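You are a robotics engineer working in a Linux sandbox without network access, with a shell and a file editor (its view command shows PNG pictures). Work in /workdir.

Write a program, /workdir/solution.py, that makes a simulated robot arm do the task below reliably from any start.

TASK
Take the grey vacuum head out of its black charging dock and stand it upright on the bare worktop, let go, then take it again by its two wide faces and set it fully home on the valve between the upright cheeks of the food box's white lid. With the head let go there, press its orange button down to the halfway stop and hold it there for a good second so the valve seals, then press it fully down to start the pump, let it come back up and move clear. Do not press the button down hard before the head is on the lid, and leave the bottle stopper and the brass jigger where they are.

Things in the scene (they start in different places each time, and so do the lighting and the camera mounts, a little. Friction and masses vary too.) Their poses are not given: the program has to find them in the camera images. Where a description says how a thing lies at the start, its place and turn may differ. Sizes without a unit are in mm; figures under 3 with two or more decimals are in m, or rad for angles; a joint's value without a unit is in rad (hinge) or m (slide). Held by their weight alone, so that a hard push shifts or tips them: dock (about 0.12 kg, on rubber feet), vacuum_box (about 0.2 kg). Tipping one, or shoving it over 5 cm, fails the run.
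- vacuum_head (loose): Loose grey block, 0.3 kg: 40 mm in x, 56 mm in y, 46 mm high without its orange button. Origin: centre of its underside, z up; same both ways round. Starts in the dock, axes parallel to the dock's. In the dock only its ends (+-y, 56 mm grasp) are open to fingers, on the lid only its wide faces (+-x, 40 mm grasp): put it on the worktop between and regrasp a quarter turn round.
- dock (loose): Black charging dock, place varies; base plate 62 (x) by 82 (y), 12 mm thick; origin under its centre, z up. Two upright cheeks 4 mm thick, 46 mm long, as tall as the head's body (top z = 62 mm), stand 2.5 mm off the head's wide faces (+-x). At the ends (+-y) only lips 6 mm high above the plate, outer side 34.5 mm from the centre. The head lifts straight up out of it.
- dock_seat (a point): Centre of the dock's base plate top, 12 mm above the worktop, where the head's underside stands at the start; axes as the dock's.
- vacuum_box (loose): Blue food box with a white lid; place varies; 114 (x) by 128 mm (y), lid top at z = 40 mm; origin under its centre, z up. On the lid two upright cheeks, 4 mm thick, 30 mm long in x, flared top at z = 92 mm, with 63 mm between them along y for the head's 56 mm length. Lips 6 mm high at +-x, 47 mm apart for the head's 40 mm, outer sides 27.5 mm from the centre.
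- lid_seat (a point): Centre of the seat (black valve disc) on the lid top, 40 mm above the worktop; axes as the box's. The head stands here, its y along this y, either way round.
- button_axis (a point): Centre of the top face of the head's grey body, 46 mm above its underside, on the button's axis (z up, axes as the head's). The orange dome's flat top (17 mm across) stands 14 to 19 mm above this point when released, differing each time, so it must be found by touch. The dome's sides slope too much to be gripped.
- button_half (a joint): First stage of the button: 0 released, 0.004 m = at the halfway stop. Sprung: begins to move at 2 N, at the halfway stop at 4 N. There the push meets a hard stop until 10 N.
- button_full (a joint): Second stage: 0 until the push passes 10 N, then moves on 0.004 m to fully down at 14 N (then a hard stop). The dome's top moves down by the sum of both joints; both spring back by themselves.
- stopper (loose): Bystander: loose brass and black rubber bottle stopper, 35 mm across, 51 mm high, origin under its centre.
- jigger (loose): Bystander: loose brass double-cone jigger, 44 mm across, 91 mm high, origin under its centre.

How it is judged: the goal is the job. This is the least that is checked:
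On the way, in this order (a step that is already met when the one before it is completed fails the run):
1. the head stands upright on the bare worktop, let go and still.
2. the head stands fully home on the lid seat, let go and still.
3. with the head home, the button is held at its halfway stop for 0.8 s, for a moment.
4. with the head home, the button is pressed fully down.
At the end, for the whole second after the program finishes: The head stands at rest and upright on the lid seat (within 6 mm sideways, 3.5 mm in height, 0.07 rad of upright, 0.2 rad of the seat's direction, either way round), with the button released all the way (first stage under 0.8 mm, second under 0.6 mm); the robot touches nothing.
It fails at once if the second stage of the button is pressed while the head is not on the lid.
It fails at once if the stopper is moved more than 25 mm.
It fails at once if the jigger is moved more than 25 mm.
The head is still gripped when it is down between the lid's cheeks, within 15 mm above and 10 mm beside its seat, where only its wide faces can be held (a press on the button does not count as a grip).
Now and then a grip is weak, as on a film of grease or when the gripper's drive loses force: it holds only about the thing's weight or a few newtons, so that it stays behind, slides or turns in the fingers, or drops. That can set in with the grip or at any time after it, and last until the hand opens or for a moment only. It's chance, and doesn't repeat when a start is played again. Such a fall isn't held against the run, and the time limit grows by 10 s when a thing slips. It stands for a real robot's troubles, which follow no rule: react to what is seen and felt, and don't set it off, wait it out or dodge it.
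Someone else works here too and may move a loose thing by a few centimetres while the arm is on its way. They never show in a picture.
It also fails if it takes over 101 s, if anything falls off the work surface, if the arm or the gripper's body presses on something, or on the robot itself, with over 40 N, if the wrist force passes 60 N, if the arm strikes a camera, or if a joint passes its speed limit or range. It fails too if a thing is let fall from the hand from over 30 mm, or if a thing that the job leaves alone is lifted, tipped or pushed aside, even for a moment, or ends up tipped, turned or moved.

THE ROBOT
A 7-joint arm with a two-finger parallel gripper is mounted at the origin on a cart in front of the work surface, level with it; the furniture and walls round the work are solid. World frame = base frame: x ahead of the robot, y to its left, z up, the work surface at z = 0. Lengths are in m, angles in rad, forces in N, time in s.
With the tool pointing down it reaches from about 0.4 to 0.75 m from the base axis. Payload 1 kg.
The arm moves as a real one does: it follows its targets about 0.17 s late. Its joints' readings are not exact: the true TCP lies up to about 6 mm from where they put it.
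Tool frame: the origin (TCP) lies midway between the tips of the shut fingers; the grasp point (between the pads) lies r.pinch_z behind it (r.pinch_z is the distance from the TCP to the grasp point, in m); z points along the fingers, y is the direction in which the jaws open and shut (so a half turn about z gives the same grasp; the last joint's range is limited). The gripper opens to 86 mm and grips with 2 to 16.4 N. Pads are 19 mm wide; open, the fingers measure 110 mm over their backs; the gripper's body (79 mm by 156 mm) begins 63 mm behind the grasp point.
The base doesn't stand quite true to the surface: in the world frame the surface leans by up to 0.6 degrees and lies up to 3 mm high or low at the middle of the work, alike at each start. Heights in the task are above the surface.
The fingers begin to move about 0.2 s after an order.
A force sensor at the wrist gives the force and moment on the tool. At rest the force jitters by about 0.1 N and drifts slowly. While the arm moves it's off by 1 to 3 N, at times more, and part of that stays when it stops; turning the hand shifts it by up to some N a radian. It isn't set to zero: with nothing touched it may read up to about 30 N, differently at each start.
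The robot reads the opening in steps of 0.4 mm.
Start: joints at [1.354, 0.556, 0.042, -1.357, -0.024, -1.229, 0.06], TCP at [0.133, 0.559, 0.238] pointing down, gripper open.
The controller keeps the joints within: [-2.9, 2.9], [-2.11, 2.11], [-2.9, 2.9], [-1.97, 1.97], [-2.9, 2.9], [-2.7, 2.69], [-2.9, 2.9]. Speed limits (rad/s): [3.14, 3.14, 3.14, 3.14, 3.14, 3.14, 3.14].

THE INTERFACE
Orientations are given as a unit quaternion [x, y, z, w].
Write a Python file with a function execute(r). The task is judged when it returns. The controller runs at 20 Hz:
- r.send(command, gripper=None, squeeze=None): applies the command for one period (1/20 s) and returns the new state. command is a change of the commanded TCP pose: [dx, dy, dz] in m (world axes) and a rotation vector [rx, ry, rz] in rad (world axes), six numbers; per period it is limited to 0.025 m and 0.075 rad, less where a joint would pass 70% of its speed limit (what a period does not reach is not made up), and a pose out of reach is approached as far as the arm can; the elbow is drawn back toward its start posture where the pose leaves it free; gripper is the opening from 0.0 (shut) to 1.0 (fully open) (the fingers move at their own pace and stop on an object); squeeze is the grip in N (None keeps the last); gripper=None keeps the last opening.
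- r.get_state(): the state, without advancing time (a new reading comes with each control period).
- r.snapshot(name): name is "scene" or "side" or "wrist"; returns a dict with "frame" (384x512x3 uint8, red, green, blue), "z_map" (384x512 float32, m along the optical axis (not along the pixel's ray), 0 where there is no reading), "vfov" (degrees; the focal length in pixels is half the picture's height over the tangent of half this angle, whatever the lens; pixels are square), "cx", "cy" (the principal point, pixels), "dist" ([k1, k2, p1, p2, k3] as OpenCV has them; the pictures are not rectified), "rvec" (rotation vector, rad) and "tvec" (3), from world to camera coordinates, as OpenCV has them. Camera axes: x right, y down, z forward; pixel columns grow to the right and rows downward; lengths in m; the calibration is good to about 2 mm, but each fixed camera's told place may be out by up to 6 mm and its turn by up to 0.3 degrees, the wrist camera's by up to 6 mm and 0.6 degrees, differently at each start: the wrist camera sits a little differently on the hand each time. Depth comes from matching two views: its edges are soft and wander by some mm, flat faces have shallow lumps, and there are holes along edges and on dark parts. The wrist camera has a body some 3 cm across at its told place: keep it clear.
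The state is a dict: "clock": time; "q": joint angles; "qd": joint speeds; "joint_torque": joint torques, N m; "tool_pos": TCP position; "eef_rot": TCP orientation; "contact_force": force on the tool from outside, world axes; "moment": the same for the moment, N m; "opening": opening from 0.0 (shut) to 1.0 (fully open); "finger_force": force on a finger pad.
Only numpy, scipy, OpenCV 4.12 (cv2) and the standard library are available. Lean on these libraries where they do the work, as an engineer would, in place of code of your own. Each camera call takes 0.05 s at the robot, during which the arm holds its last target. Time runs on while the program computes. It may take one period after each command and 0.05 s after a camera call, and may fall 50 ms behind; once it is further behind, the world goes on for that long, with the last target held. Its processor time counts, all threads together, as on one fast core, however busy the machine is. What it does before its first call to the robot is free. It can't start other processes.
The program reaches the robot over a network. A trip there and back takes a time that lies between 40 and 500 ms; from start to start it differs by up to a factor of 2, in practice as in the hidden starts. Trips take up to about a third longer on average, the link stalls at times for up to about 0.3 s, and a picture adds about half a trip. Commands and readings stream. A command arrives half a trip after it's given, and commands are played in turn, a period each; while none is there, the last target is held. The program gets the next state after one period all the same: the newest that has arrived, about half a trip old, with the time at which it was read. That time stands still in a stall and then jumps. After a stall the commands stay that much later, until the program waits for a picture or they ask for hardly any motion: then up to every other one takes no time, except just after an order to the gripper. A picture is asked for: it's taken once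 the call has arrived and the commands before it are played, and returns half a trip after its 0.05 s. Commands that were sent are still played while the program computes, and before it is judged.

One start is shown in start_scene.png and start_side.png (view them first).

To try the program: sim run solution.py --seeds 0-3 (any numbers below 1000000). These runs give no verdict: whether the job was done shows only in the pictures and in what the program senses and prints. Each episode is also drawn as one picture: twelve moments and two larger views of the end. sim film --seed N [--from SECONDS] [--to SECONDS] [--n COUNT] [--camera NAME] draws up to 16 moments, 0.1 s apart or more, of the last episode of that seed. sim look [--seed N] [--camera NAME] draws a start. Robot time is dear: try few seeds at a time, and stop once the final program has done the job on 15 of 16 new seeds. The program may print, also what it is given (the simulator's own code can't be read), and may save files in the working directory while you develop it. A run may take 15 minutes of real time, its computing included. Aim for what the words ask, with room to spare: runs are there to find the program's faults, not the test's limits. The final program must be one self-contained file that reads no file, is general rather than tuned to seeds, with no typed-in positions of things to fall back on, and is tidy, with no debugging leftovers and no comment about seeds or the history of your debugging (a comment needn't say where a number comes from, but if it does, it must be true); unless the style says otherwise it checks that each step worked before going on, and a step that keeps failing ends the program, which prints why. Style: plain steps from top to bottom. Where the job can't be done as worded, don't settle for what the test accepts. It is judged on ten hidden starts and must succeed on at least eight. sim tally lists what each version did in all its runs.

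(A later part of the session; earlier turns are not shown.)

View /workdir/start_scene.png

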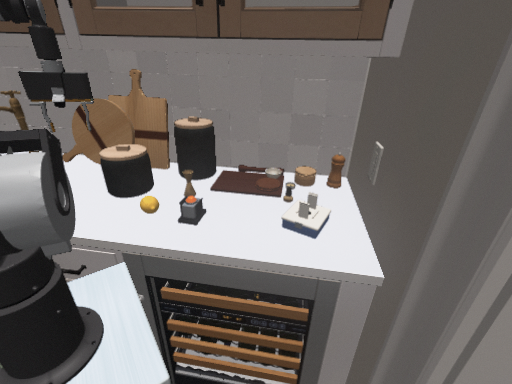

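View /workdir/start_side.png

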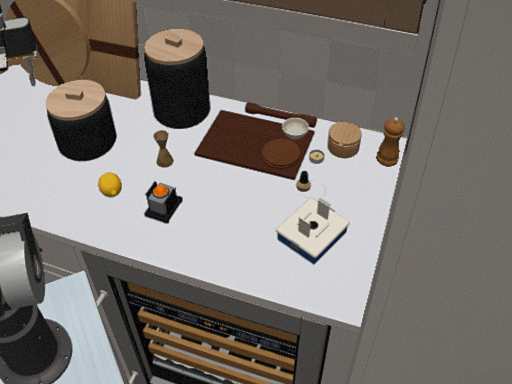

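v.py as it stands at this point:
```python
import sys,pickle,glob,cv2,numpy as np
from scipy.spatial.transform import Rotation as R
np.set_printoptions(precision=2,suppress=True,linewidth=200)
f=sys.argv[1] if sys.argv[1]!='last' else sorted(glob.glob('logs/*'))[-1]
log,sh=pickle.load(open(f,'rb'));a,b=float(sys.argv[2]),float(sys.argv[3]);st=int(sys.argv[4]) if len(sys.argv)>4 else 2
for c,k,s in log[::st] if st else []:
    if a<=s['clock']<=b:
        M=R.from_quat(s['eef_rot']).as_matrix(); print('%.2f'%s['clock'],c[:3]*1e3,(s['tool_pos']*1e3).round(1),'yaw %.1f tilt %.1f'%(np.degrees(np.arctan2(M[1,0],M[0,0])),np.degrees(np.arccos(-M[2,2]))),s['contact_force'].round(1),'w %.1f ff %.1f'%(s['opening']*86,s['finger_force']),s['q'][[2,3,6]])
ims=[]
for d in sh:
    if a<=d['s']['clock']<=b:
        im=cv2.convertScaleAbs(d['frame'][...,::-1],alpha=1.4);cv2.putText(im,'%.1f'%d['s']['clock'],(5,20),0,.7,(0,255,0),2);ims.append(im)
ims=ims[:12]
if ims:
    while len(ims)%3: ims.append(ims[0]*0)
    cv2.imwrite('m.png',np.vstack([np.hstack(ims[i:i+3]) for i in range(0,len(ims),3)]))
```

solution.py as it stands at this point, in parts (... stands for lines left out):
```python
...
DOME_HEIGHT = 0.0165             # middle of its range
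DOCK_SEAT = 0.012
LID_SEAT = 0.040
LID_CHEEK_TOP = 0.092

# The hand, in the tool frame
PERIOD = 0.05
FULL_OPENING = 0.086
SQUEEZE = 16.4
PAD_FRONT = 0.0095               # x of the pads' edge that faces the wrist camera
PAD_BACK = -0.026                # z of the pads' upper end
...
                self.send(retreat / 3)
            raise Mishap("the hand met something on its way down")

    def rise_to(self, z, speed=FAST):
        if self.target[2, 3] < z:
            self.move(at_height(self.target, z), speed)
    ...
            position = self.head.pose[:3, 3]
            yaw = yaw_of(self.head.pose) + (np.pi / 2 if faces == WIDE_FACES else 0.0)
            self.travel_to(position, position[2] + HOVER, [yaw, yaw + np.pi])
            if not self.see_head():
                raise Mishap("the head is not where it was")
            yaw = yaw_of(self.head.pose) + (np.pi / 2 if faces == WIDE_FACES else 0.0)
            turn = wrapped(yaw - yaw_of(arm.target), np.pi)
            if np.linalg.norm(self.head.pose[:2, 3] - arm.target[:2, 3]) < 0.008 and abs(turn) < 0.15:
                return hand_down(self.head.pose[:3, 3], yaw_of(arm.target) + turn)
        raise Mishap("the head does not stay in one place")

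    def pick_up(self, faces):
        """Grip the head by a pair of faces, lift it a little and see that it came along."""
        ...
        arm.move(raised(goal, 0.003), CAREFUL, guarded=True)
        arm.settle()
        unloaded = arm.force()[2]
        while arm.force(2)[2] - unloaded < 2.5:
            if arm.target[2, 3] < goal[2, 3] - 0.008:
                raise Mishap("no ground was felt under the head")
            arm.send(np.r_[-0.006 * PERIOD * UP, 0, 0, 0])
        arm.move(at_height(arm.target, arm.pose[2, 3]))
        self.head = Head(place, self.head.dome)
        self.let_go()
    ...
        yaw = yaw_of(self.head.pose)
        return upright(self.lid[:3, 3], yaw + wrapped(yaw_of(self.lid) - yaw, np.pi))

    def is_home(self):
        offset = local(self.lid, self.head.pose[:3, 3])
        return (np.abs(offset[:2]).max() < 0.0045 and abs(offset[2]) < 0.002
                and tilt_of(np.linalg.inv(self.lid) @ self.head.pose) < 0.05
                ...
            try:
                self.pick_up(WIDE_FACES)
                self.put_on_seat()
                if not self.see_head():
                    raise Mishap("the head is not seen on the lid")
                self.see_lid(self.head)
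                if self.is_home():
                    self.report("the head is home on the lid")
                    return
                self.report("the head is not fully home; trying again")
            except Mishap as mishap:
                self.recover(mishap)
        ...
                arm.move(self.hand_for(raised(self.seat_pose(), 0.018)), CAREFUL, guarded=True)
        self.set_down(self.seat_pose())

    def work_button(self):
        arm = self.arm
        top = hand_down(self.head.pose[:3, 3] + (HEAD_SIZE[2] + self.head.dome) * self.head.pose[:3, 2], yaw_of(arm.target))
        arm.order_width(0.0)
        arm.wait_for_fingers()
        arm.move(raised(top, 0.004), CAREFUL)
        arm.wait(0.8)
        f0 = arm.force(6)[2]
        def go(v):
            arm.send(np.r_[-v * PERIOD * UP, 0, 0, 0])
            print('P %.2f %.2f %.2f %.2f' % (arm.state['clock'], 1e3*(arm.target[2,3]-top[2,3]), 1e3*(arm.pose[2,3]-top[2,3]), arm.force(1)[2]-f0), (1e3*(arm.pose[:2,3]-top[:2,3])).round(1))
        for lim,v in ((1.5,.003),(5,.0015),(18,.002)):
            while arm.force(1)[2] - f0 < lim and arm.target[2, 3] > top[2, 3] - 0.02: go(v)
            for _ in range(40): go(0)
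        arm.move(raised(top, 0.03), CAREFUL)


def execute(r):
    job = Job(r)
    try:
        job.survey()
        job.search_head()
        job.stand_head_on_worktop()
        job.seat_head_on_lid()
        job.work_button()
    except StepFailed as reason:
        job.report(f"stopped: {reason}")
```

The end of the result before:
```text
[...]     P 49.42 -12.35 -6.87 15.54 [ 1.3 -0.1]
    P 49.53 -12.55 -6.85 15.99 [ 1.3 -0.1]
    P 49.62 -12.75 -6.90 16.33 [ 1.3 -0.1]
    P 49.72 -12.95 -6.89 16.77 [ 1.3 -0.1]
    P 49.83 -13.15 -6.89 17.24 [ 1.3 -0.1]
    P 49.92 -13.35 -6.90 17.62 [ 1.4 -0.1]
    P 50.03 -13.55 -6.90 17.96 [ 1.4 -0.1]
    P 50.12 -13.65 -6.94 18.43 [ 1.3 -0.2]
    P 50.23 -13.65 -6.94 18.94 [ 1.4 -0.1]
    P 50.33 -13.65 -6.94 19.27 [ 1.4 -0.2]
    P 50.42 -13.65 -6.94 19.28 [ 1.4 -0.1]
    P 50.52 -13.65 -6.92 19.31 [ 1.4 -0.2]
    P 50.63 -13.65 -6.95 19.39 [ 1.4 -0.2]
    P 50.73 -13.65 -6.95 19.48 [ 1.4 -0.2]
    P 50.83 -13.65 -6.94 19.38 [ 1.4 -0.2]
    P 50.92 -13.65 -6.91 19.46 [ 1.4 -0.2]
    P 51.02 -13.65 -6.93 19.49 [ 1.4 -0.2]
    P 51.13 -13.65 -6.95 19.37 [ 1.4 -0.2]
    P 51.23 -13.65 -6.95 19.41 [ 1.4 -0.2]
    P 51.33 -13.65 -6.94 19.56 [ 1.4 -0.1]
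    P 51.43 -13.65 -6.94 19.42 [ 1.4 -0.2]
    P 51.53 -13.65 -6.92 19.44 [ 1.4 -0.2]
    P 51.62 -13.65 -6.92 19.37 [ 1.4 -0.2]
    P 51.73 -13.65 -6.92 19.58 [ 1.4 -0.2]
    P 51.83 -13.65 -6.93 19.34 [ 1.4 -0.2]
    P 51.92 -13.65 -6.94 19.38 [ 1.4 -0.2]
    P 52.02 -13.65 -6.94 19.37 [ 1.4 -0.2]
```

```bash
cd /workdir; python3 v.py last 6 10 3 | cut -c1-130; python3 v.py last 20.5 24.5 3| cut -c1-130; python3 - <<'E'
s=open('solution.py').read()
a=s.index("    def work_button");b=s.index("def execute")
s=s[:a]+'''    def work_button(self):
        """Press the button in its two stages with the shut fingers, then see that all is in place."""
        arm = self.arm
        for _ in range(TRIES):
            try:
                self.press_button()
                pressed = True
            except Mishap as mishap:
                self.report(f"{mishap}; trying again")
                pressed = False
            arm.rise_to(self.head.pose[2, 3] + HOVER, CAREFUL)
            arm.order_width(FULL_OPENING)
            arm.wait_for_fingers()
            if not self.see_head_home():
                self.search_head()
                self.seat_head_on_lid()
            elif pressed:
                return
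        raise StepFailed("the button could not be worked")

    def press_button(self):
        arm = self.arm
        top = self.head.pose[:3, 3] + (HEAD_SIZE[2] + self.head.dome) * self.head.pose[:3, 2]
        arm.order_width(0.0)
        arm.wait_for_fingers()
        arm.move(hand_down(top + 0.005 * UP, yaw_of(arm.target)), CAREFUL, guarded=True)
        arm.wait(0.7)
        unloaded = arm.force(6)[2]

        def push():
            return arm.force(2)[2] - unloaded

        arm.creep(0.003, lambda: push() > 1.3, 0.011, "the button was not felt")
        touch = arm.pose[2, 3]
        print('touch', round(1e3 * (touch - top[2]), 1))

        def travel():
            return touch - arm.pose[2, 3]

        arm.creep(0.004, lambda: arm.target[2, 3] < touch - STAGE or push() > HALF_PUSH[0], 0.006, "the button does not move")
        arm.creep(0.0012, lambda: push() > HALF_PUSH[0] + 0.5, 0.004, "the halfway stop was not felt")
        began = steady_since = arm.state["clock"]
        while arm.state["clock"] < steady_since + SEAL_TIME:
            if HALF_PUSH[0] < push() < HALF_PUSH[1] and abs(travel() - STAGE) < 0.0012:
                arm.send()
                continue
            if arm.state["clock"] > began + 5.0:
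                raise Mishap("the button does not stay at its halfway stop")
            arm.send(np.r_[0.0008 * PERIOD * np.sign(push() - np.mean(HALF_PUSH)) * UP, 0, 0, 0])
            steady_since = arm.state["clock"]
        self.report(f"held the halfway stop: {1000 * travel():.1f} mm, {push():.1f} N")

        arm.creep(0.007, lambda: push() > FULL_PUSH, 0.020, "the button's end stop was not felt")
        arm.wait(0.4)
        if travel() < 2 * STAGE - 0.001:
            raise Mishap("the button did not go fully down")
        self.report(f"pressed fully down: {1000 * travel():.1f} mm, {push():.1f} N")

    def move_clear(self):
        arm = self.arm
        position = arm.target[:3, 3]
        arm.move(pose_of(0.02 * UP - 0.05 * np.r_[position[:2] / np.linalg.norm(position[:2]), 0]) @ arm.target)
        arm.settle()
        self.report("done")


'''+s[b:]
s=s.replace("        job.work_button()\n","        job.work_button()\n        job.move_clear()\n")
s=s.replace('''    def rise_to(''','''    def creep(self, speed, done, reach, failure):
        """Go slowly down until done(), pausing while no fresh readings arrive."""
        floor = self.target[2, 3] - reach
        while not done():
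            if self.target[2, 3] < floor:
                raise Mishap(failure)
            fresh = self.state["clock"] > self.recent[-3]["clock"]
            self.send(np.r_[-fresh * speed * PERIOD * UP, 0, 0, 0])

    def rise_to(''').replace("-fresh * speed * PERIOD * UP","-speed * PERIOD * fresh * UP")
s=s.replace('''        while arm.force(2)[2] - unloaded < 2.5:
            if arm.target[2, 3] < goal[2, 3] - 0.008:
                raise Mishap("no ground was felt under the head")
            arm.send(np.r_[-0.006 * PERIOD * UP, 0, 0, 0])
''','''        arm.creep(0.006, lambda: arm.force(2)[2] - unloaded > 2.5, 0.012, "no ground was felt under the head")
''')
s=s.replace('''    def is_home(self):
''','''    def see_head_home(self):
        """Whether a new view shows the head standing fully home on the lid."""
        if not self.see_head():
            return False
        lid = find_lid(self.view, self.lid[:3, 3], self.head)
        if lid is not None:
            self.lid = lid
''')
s=s.replace('''                if not self.see_head():
                    raise Mishap("the head is not seen on the lid")
                self.see_lid(self.head)
                if self.is_home():
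                    self.report("the head is home on the lid")
                    return
                self.report("the head is not fully home; trying again")
''','''                if not self.see_head_home():
                    raise Mishap("the head is not fully home")
                self.report("the head is home on the lid")
                return
''')
s=s.replace('''LID_CHEEK_TOP = 0.092
''','''LID_CHEEK_TOP = 0.092
STAGE = 0.004                    # travel of each of the button's stages
HALF_PUSH = (5.0, 8.5)           # well inside the 4 to 10 N that hold the halfway stop
FULL_PUSH = 16.5                 # the button is fully down at 14 N
SEAL_TIME = 1.5
''')
open('solution.py','w').write(s)
E
cat solution.py dbg.py > dev.py; sim run dev.py --seeds 3-8 > o.txt; cat o.txt
```

```text
6.36 [ 0.12  0.17 -2.11] [360.2 250.3  98.9] yaw 120.9 tilt 0.1 [ -0.4  -4.3 -17.4] w 84.1 ff 0.0 [-0.05 -1.95 -1.48]
6.51 [ 0.05  0.07 -0.84] [360.  250.3  98.4] yaw 120.9 tilt 0.1 [ -0.4  -4.5 -17. ] w 84.1 ff 0.0 [-0.05 -1.95 -1.48]
6.66 [ 0.    0.   -1.42] [360.4 250.9  94.2] yaw 120.8 tilt 0.1 [ -0.8  -4.7 -17.6] w 84.1 ff 0.0 [-0.06 -1.95 -1.49]
6.81 [ 0.    0.   -3.13] [360.8 251.3  90.9] yaw 120.8 tilt 0.0 [  0.3  -4.3 -16.9] w 84.1 ff 0.0 [-0.06 -1.94 -1.49]
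6.96 [ 0.    0.   -3.41] [361.5 251.8  86.7] yaw 120.8 tilt 0.1 [ -0.3  -4.1 -16.9] w 84.1 ff 0.0 [-0.07 -1.94 -1.5 ]
7.11 [ 0.    0.   -3.41] [362.4 252.6  78.6] yaw 120.8 tilt 0.2 [ -0.2  -4.2 -16.6] w 84.1 ff 0.0 [-0.08 -1.94 -1.52]
7.26 [ 0.    0.   -3.41] [363.3 253.4  69. ] yaw 120.8 tilt 0.3 [ -0.4  -4.4 -16.8] w 84.1 ff 0.0 [-0.1  -1.94 -1.53]
7.41 [ 0.    0.   -3.41] [362.1 252.4  58.3] yaw 120.8 tilt 0.2 [ -0.5  -4.7 -17.3] w 84.1 ff 0.0 [-0.11 -1.95 -1.55]
7.57 [ 0.    0.   -1.99] [361.7 252.1  47.4] yaw 120.8 tilt 0.1 [ -0.4  -4.3 -16.8] w 84.1 ff 0.0 [-0.12 -1.95 -1.56]
7.71 [ 0.    0.   -0.28] [361.3 251.9  38.3] yaw 120.8 tilt 0.1 [ -0.5  -4.6 -17.8] w 84.1 ff 0.0 [-0.12 -1.95 -1.58]
7.86 [0. 0. 0.] [361.2 251.6  32.2] yaw 120.8 tilt 0.0 [ -1.   -4.5 -17.3] w 84.1 ff 0.0 [-0.12 -1.95 -1.59]
8.01 [0. 0. 0.] [361.4 251.7  30.4] yaw 120.8 tilt 0.1 [ -0.4  -4.4 -17. ] w 84.1 ff 0.0 [-0.13 -1.95 -1.59]
8.17 [0. 0. 0.] [361.4 251.7  30.2] yaw 120.8 tilt 0.1 [ -0.3  -4.5 -17.1] w 84.1 ff 0.0 [-0.13 -1.95 -1.59]
8.32 [0. 0. 0.] [361.4 251.7  30.1] yaw 120.8 tilt 0.1 [ -0.4  -4.3 -17.2] w 84.1 ff 0.0 [-0.13 -1.95 -1.59]
8.46 [0. 0. 0.] [361.3 251.6  30. ] yaw 120.8 tilt 0.1 [ -0.3  -4.3 -17.2] w 80.8 ff 0.0 [-0.13 -1.95 -1.59]
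8.61 [0. 0. 0.] [361.1 251.5  30. ] yaw 120.8 tilt 0.0 [  0.3  -4.5 -17.4] w 56.7 ff 1.9 [-0.13 -1.95 -1.59]
8.76 [0. 0. 0.] [361.  251.4  30. ] yaw 120.8 tilt 0.0 [ -1.2  -4.9 -16. ] w 56.3 ff 16.4 [-0.13 -1.96 -1.59]
8.92 [0.   0.   2.14] [361.  251.4  30. ] yaw 120.8 tilt 0.0 [ -1.2  -5.  -16.2] w 56.3 ff 16.4 [-0.13 -1.96 -1.59]
9.07 [0.   0.   0.71] [361.  251.4  30. ] yaw 120.8 tilt 0.0 [ -0.   -4.4 -18.7] w 56.3 ff 16.4 [-0.13 -1.96 -1.59]
9.22 [0. 0. 0.] [357.5 249.2  32.7] yaw 120.8 tilt 0.6 [ -0.8  -4.8 -20.6] w 56.3 ff 16.4 [-0.13 -1.96 -1.59]
9.36 [0. 0. 0.] [357.8 249.4  36.9] yaw 120.7 tilt 0.4 [ -0.6  -4.4 -19.9] w 56.3 ff 16.4 [-0.13 -1.96 -1.59]
9.51 [0. 0. 0.] [359.9 250.7  38.7] yaw 120.7 tilt 0.1 [ -0.5  -4.7 -20.4] w 56.3 ff 16.4 [-0.13 -1.95 -1.59]
9.67 [0. 0. 0.] [360.5 251.1  39.4] yaw 120.7 tilt 0.0 [ -0.6  -4.3 -20.2] w 56.3 ff 16.4 [-0.13 -1.95 -1.59]
20.84 [-0.07  0.07 -2.11] [521.6 111.9  87.2] yaw 30.7 tilt 0.2 [ -0.8  -4.8 -17.6] w 67.9 ff 0.0 [-0.23 -1.6  -0.45]
20.99 [-0.03  0.03 -0.84] [521.8 112.1  86.5] yaw 30.7 tilt 0.2 [ -0.7  -4.7 -17.5] w 67.9 ff 0.0 [-0.23 -1.6  -0.45]
21.13 [ 0.   -0.   -1.36] [522.2 112.5  84.4] yaw 30.7 tilt 0.3 [ -0.8  -4.7 -17.3] w 67.9 ff 0.0 [-0.22 -1.61 -0.44]
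21.28 [ 0. -0. -3.] [522.5 112.6  82.2] yaw 30.7 tilt 0.4 [ -0.9  -4.2 -17. ] w 67.9 ff 0.0 [-0.21 -1.61 -0.43]
21.43 [ 0.  -0.  -3.4] [522.  112.4  76.1] yaw 30.7 tilt 0.2 [ -0.6  -4.9 -17.2] w 67.9 ff 0.0 [-0.2  -1.62 -0.43]
21.59 [ 0.  -0.  -3.4] [521.7 112.3  66.4] yaw 30.7 tilt 0.1 [ -1.1  -5.2 -17.2] w 67.9 ff 0.0 [-0.18 -1.63 -0.42]
21.73 [ 0.  -0.  -3.4] [521.4 112.2  56.7] yaw 30.7 tilt 0.0 [ -0.9  -4.7 -16.5] w 67.9 ff 0.0 [-0.17 -1.63 -0.42]
21.88 [ 0.  -0.  -3.4] [521.4 112.2  46.4] yaw 30.7 tilt 0.0 [ -0.3  -5.9 -16.5] w 67.9 ff 0.0 [-0.16 -1.64 -0.42]
22.04 [ 0.   -0.   -2.45] [521.4 112.2  35.7] yaw 30.7 tilt 0.0 [ -0.7  -4.9 -17. ] w 67.9 ff 0.0 [-0.15 -1.65 -0.41]
22.18 [ 0.   -0.   -0.82] [521.4 112.2  26.2] yaw 30.7 tilt 0.0 [ -0.7  -4.3 -16.7] w 67.9 ff 0.0 [-0.14 -1.65 -0.41]
22.33 [0. 0. 0.] [521.2 112.2  18.9] yaw 30.7 tilt 0.0 [ -0.5  -4.8 -17.1] w 67.9 ff 0.0 [-0.14 -1.66 -0.41]
22.48 [0. 0. 0.] [521.3 112.2  16. ] yaw 30.7 tilt 0.0 [ -0.7  -5.  -17.5] w 67.9 ff 0.0 [-0.13 -1.66 -0.4 ]
22.63 [0. 0. 0.] [521.4 112.2  15.3] yaw 30.7 tilt 0.0 [ -0.7  -4.9 -17.2] w 67.9 ff 0.0 [-0.12 -1.66 -0.4 ]
22.78 [0. 0. 0.] [521.  112.1  14.5] yaw 30.7 tilt 0.1 [ -1.1  -5.  -16.9] w 67.9 ff 0.0 [-0.12 -1.67 -0.39]
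22.94 [0. 0. 0.] [520.6 112.   13.8] yaw 30.7 tilt 0.2 [ -0.7  -4.8 -17.1] w 67.9 ff 0.0 [-0.11 -1.67 -0.39]
23.09 [0. 0. 0.] [520.3 111.9  13.1] yaw 30.7 tilt 0.2 [ -0.6  -4.7 -17.1] w 63.9 ff 0.0 [-0.11 -1.67 -0.39]
23.23 [0. 0. 0.] [520.3 111.9  13.4] yaw 30.7 tilt 0.2 [ -1.1  -4.5 -17.8] w 40.8 ff 2.7 [-0.11 -1.67 -0.38]
23.39 [0. 0. 0.] [519.9 112.3  13.8] yaw 30.7 tilt 0.2 [ -0.9  -4.4 -20.2] w 40.1 ff 16.4 [-0.1  -1.67 -0.38]
23.53 [ 0.   -0.    2.14] [520.8 112.2  14.7] yaw 30.7 tilt 0.1 [ -0.6  -4.8 -20.1] w 40.1 ff 16.4 [-0.1  -1.67 -0.37]
23.68 [ 0.   -0.    0.71] [521.4 112.3  16.3] yaw 30.7 tilt 0.0 [ -0.6  -4.6 -20.4] w 40.1 ff 16.4 [-0.1  -1.67 -0.37]
23.83 [0. 0. 0.] [521.1 112.1  21.8] yaw 30.7 tilt 0.0 [ -0.9  -5.  -19.8] w 40.1 ff 16.4 [-0.09 -1.67 -0.37]
23.98 [0. 0. 0.] [521.3 112.2  24.8] yaw 30.7 tilt 0.0 [ -0.9  -4.7 -20.1] w 40.1 ff 16.4 [-0.09 -1.67 -0.36]
24.34 [0. 0. 0.] [521.9 112.3  25.5] yaw 30.7 tilt 0.1 [ -0.6  -4.7 -20.1] w 40.1 ff 16.4 [-0.09 -1.67 -0.36]
24.49 [0.   0.   2.15] [521.5 112.3  25.4] yaw 30.7 tilt 0.0 [ -0.5  -4.8 -20.1] w 40.1 ff 16.4 [-0.09 -1.67 -0.36]
seed 3: ran (50.09 s, 0.97 s of it while the program computed)
  peaks (forces smoothed over 0.04 s; joint_speed as a share of its limit): {'wrist_N': 23.23, 'joint_speed': 0.35}; upsets: ['vacuum_box was moved 25 mm at 12.4 s']
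  printed:
       1.2 finger_error [ 0.2  0.9 -3.6]
       4.9 find_head [452.  243.1  12.9] yaw 137.3 tilt 0.8 h 12.6 dome 15.1 tool [453.  236.4 125.6]
       6.9 find_head [452.  242.1  12.8] yaw 137.3 tilt 0.7 h 12.5 dome 15.0 tool [450.  241.3  96.2]
       10.8 find_held_head [452.5 241.9  23.2] yaw 137.1 tilt 0.1 inhand [-0.1 -1.3 16.9]
       13.5 find_held_head [527.7 128.4  87.8] yaw 136.9 tilt 0.1 inhand [-0.2 -1.3 16.9]
       20.8 find_head [528.2 129.7  -0.6] yaw 136.7 tilt 0.4 h 0.2 dome 15.0 tool [528.  127.8  84.8]
     20.8 s  the head stands on the worktop
       21.9 find_head [528.3 129.9  -0.6] yaw 137.7 tilt 0.6 h 0.2 dome 15.1 tool [528.2 129.6  85.3]
       25.5 find_held_head [526.8 130.7  10.9] yaw 137.6 tilt 0.4 inhand [ 0.3 -1.3 13.9]
       28.7 find_held_head [637.  -32.9 104.1] yaw 148.4 tilt 0.2 inhand [ 0.4 -1.2 13.9]
       28.8 find_lid [628.7  -6.8  37.9] yaw 151.1 tilt 0.4
       30.1 find_held_head [629.   -6.6 101.5] yaw 151.6 tilt 0.4 inhand [ 0.3 -1.  13.9]
       30.2 find_lid [628.8  -7.   37.9] yaw 150.1 tilt 0.3
       32.0 find_held_head [628.7  -8.   56.2] yaw 149.8 tilt 0.2 inhand [ 0.4 -1.  14. ]
       32.1 find_lid [628.4  -6.8  37.9] yaw 149.0 tilt 0.3
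       36.2 find_head [628.1  -6.1  37.9] yaw 149.7 tilt 0.5 h 40.2 dome 15.2 tool [628.7  -7.4 121.4]
       36.4 find_lid [628.8  -6.9  37.8] yaw 148.2 tilt 0.4
     36.2 s  the head is home on the lid
    touch 1.4
     43.1 s  held the halfway stop: 4.1 mm, 6.6 N
     45.3 s  pressed fully down: 8.5 mm, 21.5 N
       47.4 find_head [624.8  -5.7  37.9] yaw 149.5 tilt 0.6 h 40.3 dome 15.1 tool [628.3  -6.2 123.7]
       47.5 find_lid [625.3  -6.1  37.9] yaw 150.2 tilt 0.4
     48.7 s  done
    logs/1799218598640.pkl
seed 4: ran (49.62 s, 1.04 s of it while the program computed)
  peaks (forces smoothed over 0.04 s; joint_speed as a share of its limit): {'wrist_N': 23.55, 'joint_speed': 0.35}
  printed:
       1.2 finger_error [0.8 0.6 2.9]
       4.8 find_head [397.2 219.6  13.4] yaw 114.4 tilt 0.3 h 12.4 dome 16.6 tool [393.1 211.6 125.7]
       6.4 find_head [397.  219.   13.3] yaw 114.5 tilt 0.3 h 12.4 dome 16.6 tool [396.6 219.6  98.8]
       10.2 find_held_head [396.5 218.5  23.2] yaw 115.1 tilt 0.1 inhand [-0.2 -1.2 16.5]
       13.1 find_held_head [511.9  80.6  89.8] yaw 114.9 tilt 0.3 inhand [-0.1 -1.1 16.5]
       20.4 find_head [513.6  80.6  -0.6] yaw 114.1 tilt 0.2 h 0.0 dome 16.8 tool [512.2  79.9  85.3]
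     20.4 s  the head stands on the worktop
       21.6 find_head [513.6  80.9  -0.7] yaw 115.2 tilt 0.4 h -0.1 dome 16.8 tool [513.8  80.6  85.6]
       25.2 find_held_head [512.3  81.7  10. ] yaw 115.5 tilt 0.4 inhand [ 0.3 -1.  14.9]
       28.4 find_held_head [648.6 -81.1 104.6] yaw 115.0 tilt 0.1 inhand [ 0.3 -1.  15. ]
       28.5 find_lid [654.2 -75.2  37.8] yaw 117.9 tilt 0.4
       29.5 find_held_head [654.  -75.7 101.5] yaw 118.0 tilt 0.1 inhand [ 0.3 -1.  14.9]
       29.6 find_lid [654.3 -75.6  37.8] yaw 115.9 tilt 0.3
       31.4 find_held_head [653.9 -76.6  56. ] yaw 115.7 tilt 0.1 inhand [ 0.3 -1.1 14.9]
       31.6 find_lid [654.5 -75.9  37.6] yaw 117.0 tilt 0.4
       35.8 find_head [654.5 -76.2  37.6] yaw 117.3 tilt 0.4 h 39.9 dome 16.8 tool [654.3 -77.5 121.8]
       35.9 find_lid [654.2 -75.4  37.7] yaw 116.7 tilt 0.5
     35.8 s  the head is home on the lid
    touch 1.4
     42.6 s  held the halfway stop: 4.1 mm, 6.6 N
     44.7 s  pressed fully down: 8.4 mm, 22.5 N
       46.9 find_head [652.6 -76.9  37.6] yaw 116.1 tilt 0.2 h 39.9 dome 16.8 tool [654.7 -76.9 123.4]
       47.0 find_lid [652.1 -75.6  37.7] yaw 117.3 tilt 0.4
     48.2 s  done
    logs/1799218595896.pkl
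seed 5: ran (48.38 s, 0.95 s of it while the program computed)
  peaks (forces smoothed over 0.04 s; joint_speed as a share of its limit): {'wrist_N': 21.5, 'joint_speed': 0.35}
  printed:
       1.1 finger_error [3.6 2.  1.3]
       4.7 find_head [395.4 218.5  13.2] yaw 112.7 tilt 0.6 h 12.5 dome 16.1 tool [390.8 215.1 125.7]
       6.1 find_head [394.9 218.   13.1] yaw 112.6 tilt 0.8 h 12.5 dome 16.1 tool [395.  218.7  98.8]
       9.7 find_held_head [394.3 216.9  23.1] yaw 113.4 tilt 0.2 inhand [-0.3 -1.2 16.4]
       12.6 find_held_head [535.8  80.8  89.7] yaw 113.4 tilt 0.3 inhand [-0.1 -1.2 16.4]
       19.8 find_head [537.9  80.8  -0.8] yaw 113.1 tilt 0.3 h 0.2 dome 16.2 tool [536.2  79.9  84.9]
     19.8 s  the head stands on the worktop
       20.8 find_head [538.   80.9  -0.8] yaw 113.1 tilt 0.3 h 0.2 dome 16.1 tool [538.   80.8  85.4]
       24.2 find_held_head [537.3  81.8  10.4] yaw 112.8 tilt 0.2 inhand [ 0.3 -0.9 14.3]
       27.4 find_held_head [663.3 -44.4 104.1] yaw 122.2 tilt 0.4 inhand [ 0.4 -1.3 14.5]
       27.5 find_lid [674.9 -42.3  37.7] yaw 126.2 tilt 0.1
       28.5 find_held_head [675.  -42.  101.9] yaw 126.5 tilt 0.2 inhand [ 0.3 -1.2 14.4]
       28.6 find_lid [674.5 -42.1  37.5] yaw 122.4 tilt 0.1
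       30.3 find_held_head [674.8 -41.9  56.1] yaw 122.2 tilt 0.1 inhand [ 0.3 -1.2 14.4]
       30.4 find_lid [674.2 -41.9  37.5] yaw 124.4 tilt 0.2
       34.5 find_head [675.6 -42.4  37.6] yaw 123.9 tilt 0.2 h 40.2 dome 16.2 tool [674.4 -43.1 121.5]
       34.5 find_lid [675.3 -42.4  37.5] yaw 122.9 tilt 0.2
     34.4 s  the head is home on the lid
    touch 1.5
     41.5 s  held the halfway stop: 4.1 mm, 6.4 N
     43.7 s  pressed fully down: 8.5 mm, 20.4 N
       45.7 find_head [671.5 -44.   37.4] yaw 124.3 tilt 0.4 h 40.1 dome 16.4 tool [675.5 -42.5 123.7]
       45.8 find_lid [671.5 -44.4  37.5] yaw 123.3 tilt 0.2
     47.0 s  done
    logs/1799218593210.pkl
seed 6: ran (49.38 s, 0.85 s of it while the program computed)
  peaks (forces smoothed over 0.04 s; joint_speed as a share of its limit): {'wrist_N': 23.56, 'joint_speed': 0.35}
  printed:
       1.3 finger_error [-0.1  2.4 -5.6]
       4.9 find_head [432.4 278.8  13.3] yaw 123.5 tilt 0.4 h 12.5 dome 18.5 tool [433.9 275.1 125.7]
       7.0 find_head [432.7 278.1  13.2] yaw 124.2 tilt 0.3 h 12.4 dome 18.5 tool [432.  278.   98.7]
       10.6 find_held_head [431.9 277.2  23.7] yaw 124.7 tilt 0.4 inhand [ 0.2 -0.9 15.1]
       13.5 find_held_head [535.8 120.1  91.6] yaw 124.5 tilt 0.2 inhand [ 0.2 -1.2 15. ]
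       21.1 find_head [537.1 120.4  -0.6] yaw 124.7 tilt 0.9 h 0.1 dome 18.5 tool [536.3 119.2  84.8]
     21.1 s  the head stands on the worktop
       22.2 find_head [536.9 120.2  -0.6] yaw 125.5 tilt 0.8 h 0.2 dome 18.5 tool [537.1 120.4  85.4]
       25.8 find_held_head [536.1 121.   10.8] yaw 125.2 tilt 0.5 inhand [ 0.5 -0.7 14.1]
       29.1 find_held_head [642.4 -38.6 104. ] yaw 156.7 tilt 0.3 inhand [ 0.6 -0.9 14.1]
       29.2 find_lid [646.2 -36.   37.7] yaw 156.0 tilt 0.2
       31.2 find_held_head [646.  -35.7  55.7] yaw 155.6 tilt 0.2 inhand [ 0.5 -1.1 14.2]
       31.3 find_lid [646.2 -35.8  37.7] yaw 155.6 tilt 0.2
       35.6 find_head [646.3 -35.6  37.6] yaw 156.2 tilt 0.3 h 40.2 dome 18.6 tool [646.8 -36.7 121.6]
       35.7 find_lid [646.1 -35.8  37.6] yaw 155.2 tilt 0.3
     35.5 s  the head is home on the lid
    touch 1.5
     42.5 s  held the halfway stop: 4.1 mm, 6.6 N
     44.7 s  pressed fully down: 8.3 mm, 22.3 N
       46.7 find_head [643.4 -37.3  37.7] yaw 156.1 tilt 0.3 h 40.2 dome 18.5 tool [646.7 -35.6 123.6]
       46.8 find_lid [642.8 -37.3  37.7] yaw 154.4 tilt 0.3
     48.0 s  done
    logs/1799218593924.pkl
seed 7: ran (60.75 s, 0.88 s of it while the program computed)
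  peaks (forces smoothed over 0.04 s; joint_speed as a share of its limit): {'wrist_N': 30.54, 'joint_speed': 0.35}
  printed:
       1.2 finger_error [-0.5 -1.1 -2.7]
       6.2 find_head [640.8 -43.1   9.8] yaw 110.7 tilt 0.4 h 12.7 dome 17.1 tool [634.8 -36.2 124.9]
       8.3 find_head [640.9 -43.2   9.8] yaw 111.3 tilt 0.6 h 12.7 dome 16.9 tool [640.4 -43.   96.4]
       12.3 find_held_head [640.1 -43.4  20.6] yaw 111.1 tilt 0.5 inhand [ 0.1 -0.9 16.1]
       15.1 find_held_head [536.2  71.6  86.6] yaw 110.9 tilt 0.2 inhand [ 0.1 -1.  16. ]
       22.4 find_head [536.6  72.7  -1.2] yaw 110.9 tilt 0.3 h 0.3 dome 16.9 tool [536.   71.9  84.1]
     22.4 s  the head stands on the worktop
       23.5 find_head [536.5  72.8  -1.3] yaw 111.7 tilt 0.4 h 0.2 dome 17.0 tool [536.5  72.7  84.7]
       27.1 find_held_head [536.4  73.7  -1.1] yaw 112.3 tilt 0.3 inhand [ 0.5 -1.1 25.6]
     27.1 s  the head stayed behind; trying again
       30.9 find_head [535.9  74.   -1.3] yaw 112.4 tilt 0.4 h 0.3 dome 16.8 tool [536.8  72.7 124.7]
       32.2 find_head [535.7  74.1  -1.3] yaw 112.7 tilt 0.4 h 0.2 dome 17.0 tool [536.1  74.1  84.9]
       36.0 find_held_head [534.6  75.2   8.4] yaw 112.0 tilt 0.5 inhand [ 0.  -0.6 15.6]
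       39.3 find_held_head [371.3 255.2 106.3] yaw 151.6 tilt 0.2 inhand [-0.  -0.9 15.5]
       39.4 find_lid [377.8 261.   40.8] yaw 154.4 tilt 0.2
       40.5 find_held_head [378.6 261.6 103.8] yaw 154.4 tilt 0.1 inhand [ 0.1 -0.9 15.6]
       40.6 find_lid [377.6 260.9  40.8] yaw 152.3 tilt 0.1
       42.4 find_held_head [377.5 260.6  58.9] yaw 151.8 tilt 0.3 inhand [-0.  -0.6 15.6]
       42.5 find_lid [377.5 261.   40.8] yaw 153.6 tilt 0.2
       47.3 find_head [377.  261.2  40.7] yaw 154.3 tilt 0.4 h 40.2 dome 17.0 tool [377.7 260.5 126.3]
       47.4 find_lid [377.7 260.9  40.7] yaw 152.2 tilt 0.1
     47.2 s  the head is home on the lid
    touch 1.7
     54.0 s  held the halfway stop: 4.1 mm, 7.5 N
     55.9 s  pressed fully down: 8.6 mm, 29.4 N
       58.0 find_head [375.2 260.5  40.8] yaw 154.1 tilt 0.4 h 40.2 dome 17.0 tool [377.1 260.8 126.8]
       58.1 find_lid [375.4 260.4  40.7] yaw 153.5 tilt 0.2
     59.3 s  done
    logs/1799218660376.pkl
seed 8: stopped at 38.28 s: the arm or the gripper's body pressed on something with over 40 N (arm wrist1 on upper_cabinet_c35) (38.28 s, 0.42 s of it while the program computed)
  peaks (forces smoothed over 0.04 s; joint_speed as a share of its limit): {'wrist_N': 11.7, 'joint_speed': 0.42}; upsets: ['vacuum_box was moved 16 mm at 15.8 s']
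  printed:
       1.2 finger_error [-1.7 -1.8 -2.8]
       5.1 find_head [426.9 285.8  13.4] yaw 148.1 tilt 0.4 h 12.5 dome 15.3 tool [422.9 275.7 125.3]
       8.3 find_head [426.8 286.   13.5] yaw 148.9 tilt 0.7 h 12.5 dome 15.1 tool [427.3 285.7  99.5]
       12.2 find_held_head [427.3 286.9  24.5] yaw 148.3 tilt 0.7 inhand [-0.4 -1.  15.1]
       15.2 find_held_head [528.2  88.1  88.9] yaw 148.2 tilt 0.1 inhand [-0.3 -1.  15.2]
       23.1 find_head [527.4  87.7  -1. ] yaw 149.6 tilt 0.2 h 0.1 dome 15.3 tool [528.   87.7  85.1]
     23.1 s  the head stands on the worktop
       24.1 find_head [527.5  87.8  -1. ] yaw 149.2 tilt 0.4 h 0.1 dome 15.2 tool [527.6  87.5  85. ]
       28.4 find_held_head [526.9  87.6   9.3] yaw 148.2 tilt 0.2 inhand [-0.4 -0.8 15.8]
       31.6 find_held_head [606.9 -69.4 103.8] yaw 126.2 tilt 0.1 inhand [-0.4 -0.6 15.8]
       31.7 find_lid None
     31.6 s  the lid is not seen; trying again
       35.2 find_head None
       36.8 find_head None
    logs/1799218639489.pkl
seed 3 drawn, picture: /workdir/pics/film_12_3.png
seed 4 drawn, picture: /workdir/pics/film_12_4.png
seed 5 drawn, picture: /workdir/pics/film_12_5.png
seed 6 drawn, picture: /workdir/pics/film_12_6.png
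seed 7 drawn, picture: /workdir/pics/film_12_7.png
seed 8 drawn, picture: /workdir/pics/film_12_8.png
6 run
```

View /workdir/pics/film_12_8.png

```bash
cd /workdir; python3 v.py logs/1799218639489.pkl 28 39 4 | cut -c1-140
```

View /workdir/m.png

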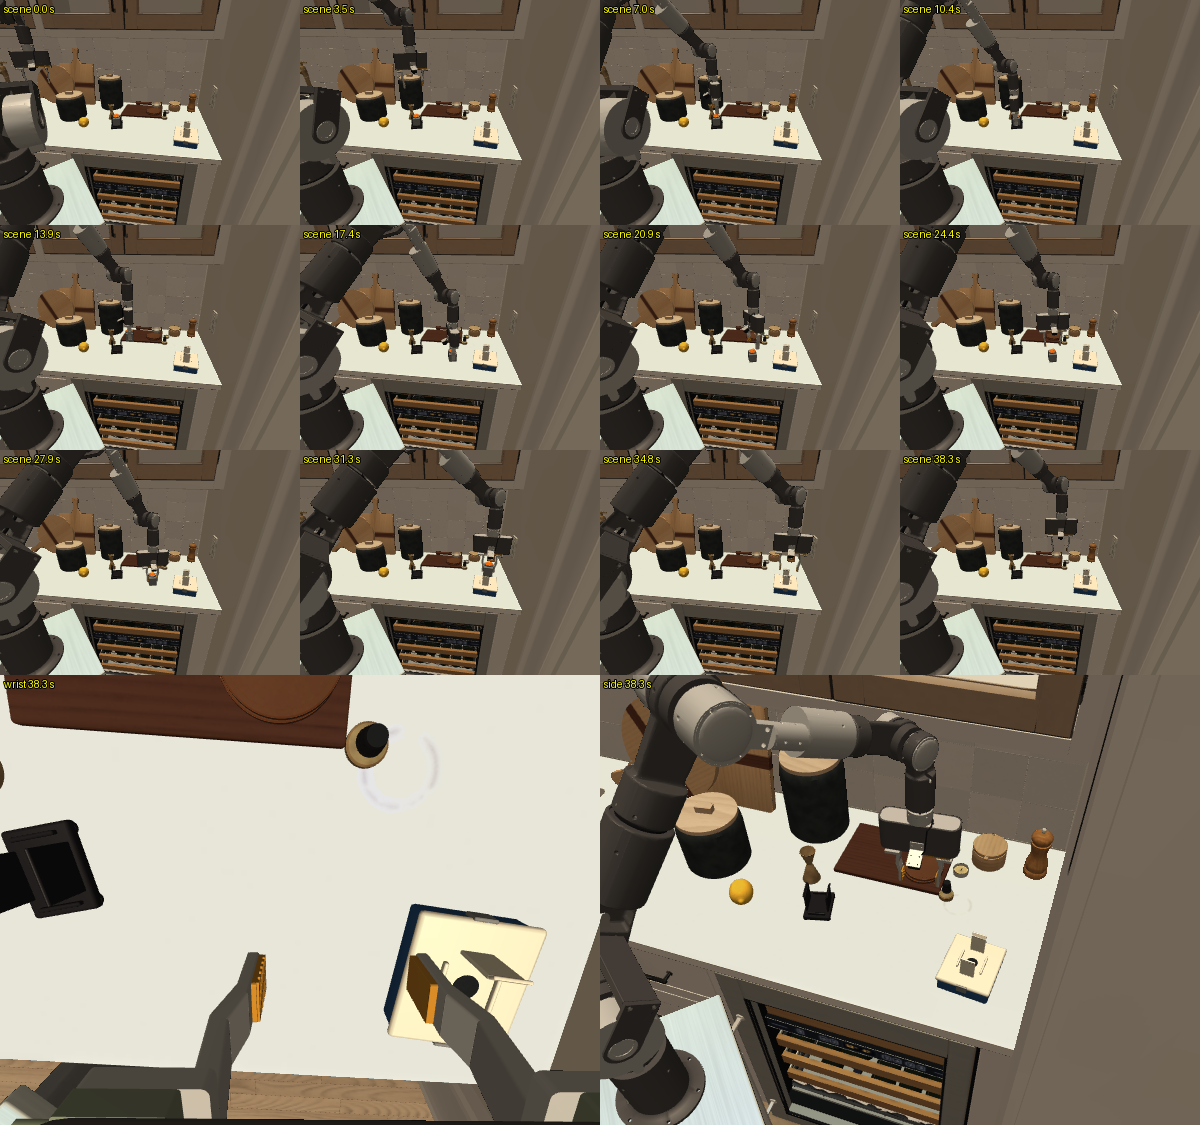

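```text
28.36 [0. 0. 0.] [527.8  87.7  25.4] yaw 59.2 tilt 0.1 [-0.7  0.9  7.2] w 40.1 ff 16.3 [ 0.01 -1.7  -0.81]
28.56 [0.   0.   2.83] [527.8  87.6  25.5] yaw 59.2 tilt 0.1 [-0.6  0.8  7.2] w 40.1 ff 16.3 [ 0.01 -1.7  -0.81]
28.76 [0.   0.   5.05] [526.5  87.4  28.3] yaw 59.2 tilt 0.2 [-0.8  0.5  6.4] w 40.1 ff 16.3 [ 0.01 -1.7  -0.82]
28.96 [0.   0.   5.05] [527.6  87.5  43.9] yaw 59.2 tilt 0.1 [-0.3  1.1  7.7] w 40.1 ff 16.3 [ 0.   -1.69 -0.82]
29.15 [0.   0.   5.05] [527.5  87.6  61.4] yaw 59.2 tilt 0.1 [-0.8  0.9  7.3] w 40.1 ff 16.3 [ 0.   -1.68 -0.82]
29.34 [0.   0.   4.44] [527.7  87.6  80.4] yaw 59.2 tilt 0.1 [0.3 1.6 6.7] w 40.1 ff 16.3 [ 0.   -1.67 -0.82]
29.56 [0.   0.   1.21] [527.7  87.6 102. ] yaw 59.2 tilt 0.1 [-0.3  1.1  7.1] w 40.1 ff 16.3 [-0.   -1.66 -0.82]
29.76 [ 2.19 -4.32  0.  ] [527.9  87.6 116. ] yaw 59.2 tilt 0.1 [-0.4  1.3  7.4] w 40.1 ff 16.3 [-0.   -1.64 -0.82]
29.96 [ 4.82 -9.51  0.01] [528.6  86.9 119.5] yaw 59.0 tilt 0.0 [-1.3  1.8  6.6] w 40.1 ff 16.3 [-0.   -1.64 -0.82]
30.15 [ 4.82 -9.51  0.01] [542.6  64.2 123.7] yaw 56.0 tilt 0.5 [0.3 1.9 7.6] w 40.1 ff 16.3 [-0.01 -1.6  -0.82]
30.35 [ 4.82 -9.51  0.01] [559.4  25.5 121. ] yaw 50.7 tilt 0.1 [-1.3  1.6  7.7] w 40.1 ff 16.3 [-0.03 -1.55 -0.81]
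30.56 [ 3.07 -6.05  0.01] [579.3 -14.2 120.8] yaw 45.1 tilt 0.0 [-0.   0.6  6.3] w 40.1 ff 16.3 [-0.03 -1.47 -0.79]
30.76 [0. 0. 0.] [597.2 -51.2 120.4] yaw 40.1 tilt 0.0 [0.4 0.2 6.3] w 40.1 ff 16.3 [-0.03 -1.4  -0.77]
30.96 [0. 0. 0.] [605. -70. 120.] yaw 37.4 tilt 0.1 [-0.5  1.   7.4] w 40.1 ff 16.3 [-0.03 -1.36 -0.75]
31.16 [0. 0. 0.] [606.7 -69.7 120.2] yaw 37.2 tilt 0.1 [-0.6  1.5  7.1] w 40.1 ff 16.3 [-0.03 -1.35 -0.74]
31.59 [0. 0. 0.] [607.9 -69.6 119.5] yaw 37.3 tilt 0.2 [-0.5  1.3  7.3] w 40.1 ff 16.3 [-0.01 -1.35 -0.74]
31.90 [-0.   -0.   -0.75] [608.  -69.7 119.3] yaw 37.3 tilt 0.2 [-0.6  1.2  7.2] w 40.1 ff 16.3 [-0.01 -1.36 -0.73]
32.11 [-0.   -0.   -0.75] [608.  -69.7 118.1] yaw 37.3 tilt 0.1 [-0.9  1.1  6.7] w 40.1 ff 16.3 [-0.01 -1.36 -0.73]
32.30 [-0.   -0.   -0.75] [608.  -69.8 116.4] yaw 37.3 tilt 0.1 [-0.4  1.   7.3] w 40.1 ff 16.3 [-0.01 -1.36 -0.73]
32.50 [-0.   -0.   -0.75] [608.3 -69.9 114.4] yaw 37.3 tilt 0.2 [-0.8  1.2  7.3] w 40.1 ff 16.3 [-0.   -1.37 -0.73]
32.71 [-0.   -0.   -0.75] [607.6 -69.7 109.5] yaw 37.3 tilt 0.1 [-0.5  1.   7.9] w 40.1 ff 16.3 [ 0.   -1.37 -0.73]
32.91 [-0.   -0.   -0.75] [607.5 -69.7 106.1] yaw 37.3 tilt 0.1 [-0.7  1.   8.3] w 40.1 ff 16.3 [ 0.01 -1.38 -0.72]
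33.11 [0.   0.   1.84] [608.1 -70.  105.7] yaw 37.3 tilt 0.1 [-2.8  2.  17.6] w 40.1 ff 16.3 [ 0.01 -1.38 -0.72]
33.31 [0. 0. 0.] [608.6 -70.3 105.5] yaw 37.3 tilt 0.1 [-3.6  2.3 21.4] w 40.1 ff 16.3 [ 0.01 -1.38 -0.72]
33.50 [0. 0. 0.] [608.6 -70.3 105.5] yaw 37.3 tilt 0.0 [-2.9  2.2 21.1] w 40.1 ff 16.3 [ 0.01 -1.38 -0.72]
33.71 [0. 0. 0.] [608.6 -70.3 104.1] yaw 37.3 tilt 0.1 [ 0.   0.7 11. ] w 64.2 ff 0.0 [ 0.02 -1.38 -0.72]
33.91 [0. 0. 0.] [607.6 -69.9 103.8] yaw 37.3 tilt 0.2 [-0.3  1.1 10.5] w 67.9 ff 0.0 [ 0.02 -1.38 -0.72]
34.11 [0.   0.   3.33] [607.8 -69.8 105.5] yaw 37.3 tilt 0.1 [-0.3  0.8 10. ] w 68.2 ff 0.0 [ 0.02 -1.38 -0.71]
34.31 [0.   0.   0.83] [605.4 -69.6 110.6] yaw 37.3 tilt 0.4 [-0.3  1.3 10.3] w 68.2 ff 0.0 [ 0.02 -1.38 -0.71]
34.51 [0. 0. 0.] [606.3 -69.7 122.5] yaw 37.3 tilt 0.2 [-0.2  1.5 11.2] w 68.2 ff 0.0 [ 0.03 -1.37 -0.71]
34.71 [0. 0. 0.] [607.6 -70.2 124.9] yaw 37.3 tilt 0.1 [-0.8  1.6  9.9] w 68.2 ff 0.0 [ 0.03 -1.36 -0.71]
34.90 [0. 0. 0.] [608.5 -70.5 125.3] yaw 37.3 tilt 0.0 [-0.7  1.4  9.7] w 68.2 ff 0.0 [ 0.03 -1.36 -0.71]
35.33 [-4.11  0.48  2.37] [608.7 -70.5 125.3] yaw 37.3 tilt 0.1 [-0.5  1.2 10.1] w 68.2 ff 0.0 [ 0.03 -1.36 -0.71]
35.52 [-6.17  0.71  3.55] [607.3 -70.4 127.2] yaw 37.3 tilt 0.1 [ 0.6  0.9 10.1] w 68.2 ff 0.0 [ 0.03 -1.37 -0.71]
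35.73 [-6.17  0.71  3.55] [586.8 -68.3 139.2] yaw 37.2 tilt 0.1 [-0.4  1.  10. ] w 68.2 ff 0.0 [ 0.02 -1.43 -0.71]
35.93 [-0.82  0.1   0.47] [563.  -65.7 153.9] yaw 37.2 tilt 0.1 [0.2 1.  9.7] w 68.2 ff 0.0 [ 0.01 -1.5  -0.72]
36.13 [0. 0. 0.] [544.7 -63.7 164.8] yaw 37.2 tilt 0.2 [-0.9  0.9 10. ] w 68.2 ff 0.0 [-0.   -1.55 -0.72]
36.33 [0. 0. 0.] [540.1 -62.7 164.9] yaw 37.3 tilt 0.0 [-0.6  1.2 10.2] w 68.2 ff 0.0 [-0.01 -1.56 -0.72]
36.52 [0. 0. 0.] [539.4 -62.4 164.8] yaw 37.3 tilt 0.1 [-0.6  1.2  9.9] w 68.2 ff 0.0 [-0.01 -1.56 -0.73]
37.38 [1.41 4.26 0.  ] [539.2 -62.4 165.1] yaw 37.3 tilt 0.1 [-0.5  1.1 10.1] w 68.2 ff 0.0 [-0.01 -1.56 -0.73]
37.58 [ 3.66 11.08  0.  ] [539.4 -59.9 165.1] yaw 37.4 tilt 0.1 [-0.9  0.7 10.3] w 68.2 ff 0.0 [-0.01 -1.56 -0.72]
37.78 [ 5.35 16.2   0.  ] [547.9 -36.3 168.2] yaw 38.8 tilt 0.3 [-1.3  0.   9.6] w 68.2 ff 0.0 [-0.   -1.55 -0.7 ]
37.98 [ 5.35 16.2   0.  ] [565.4  16.2 167. ] yaw 42.3 tilt 0.2 [ 0.3  2.3 10.5] w 68.2 ff 0.0 [ 0.03 -1.5  -0.65]
38.18 [ 5.35 16.2   0.  ] [586.3  79.9 166.8] yaw 46.5 tilt 0.1 [ 0.8 -0.2  9.1] w 68.2 ff 0.0 [ 0.07 -1.41 -0.6 ]
```

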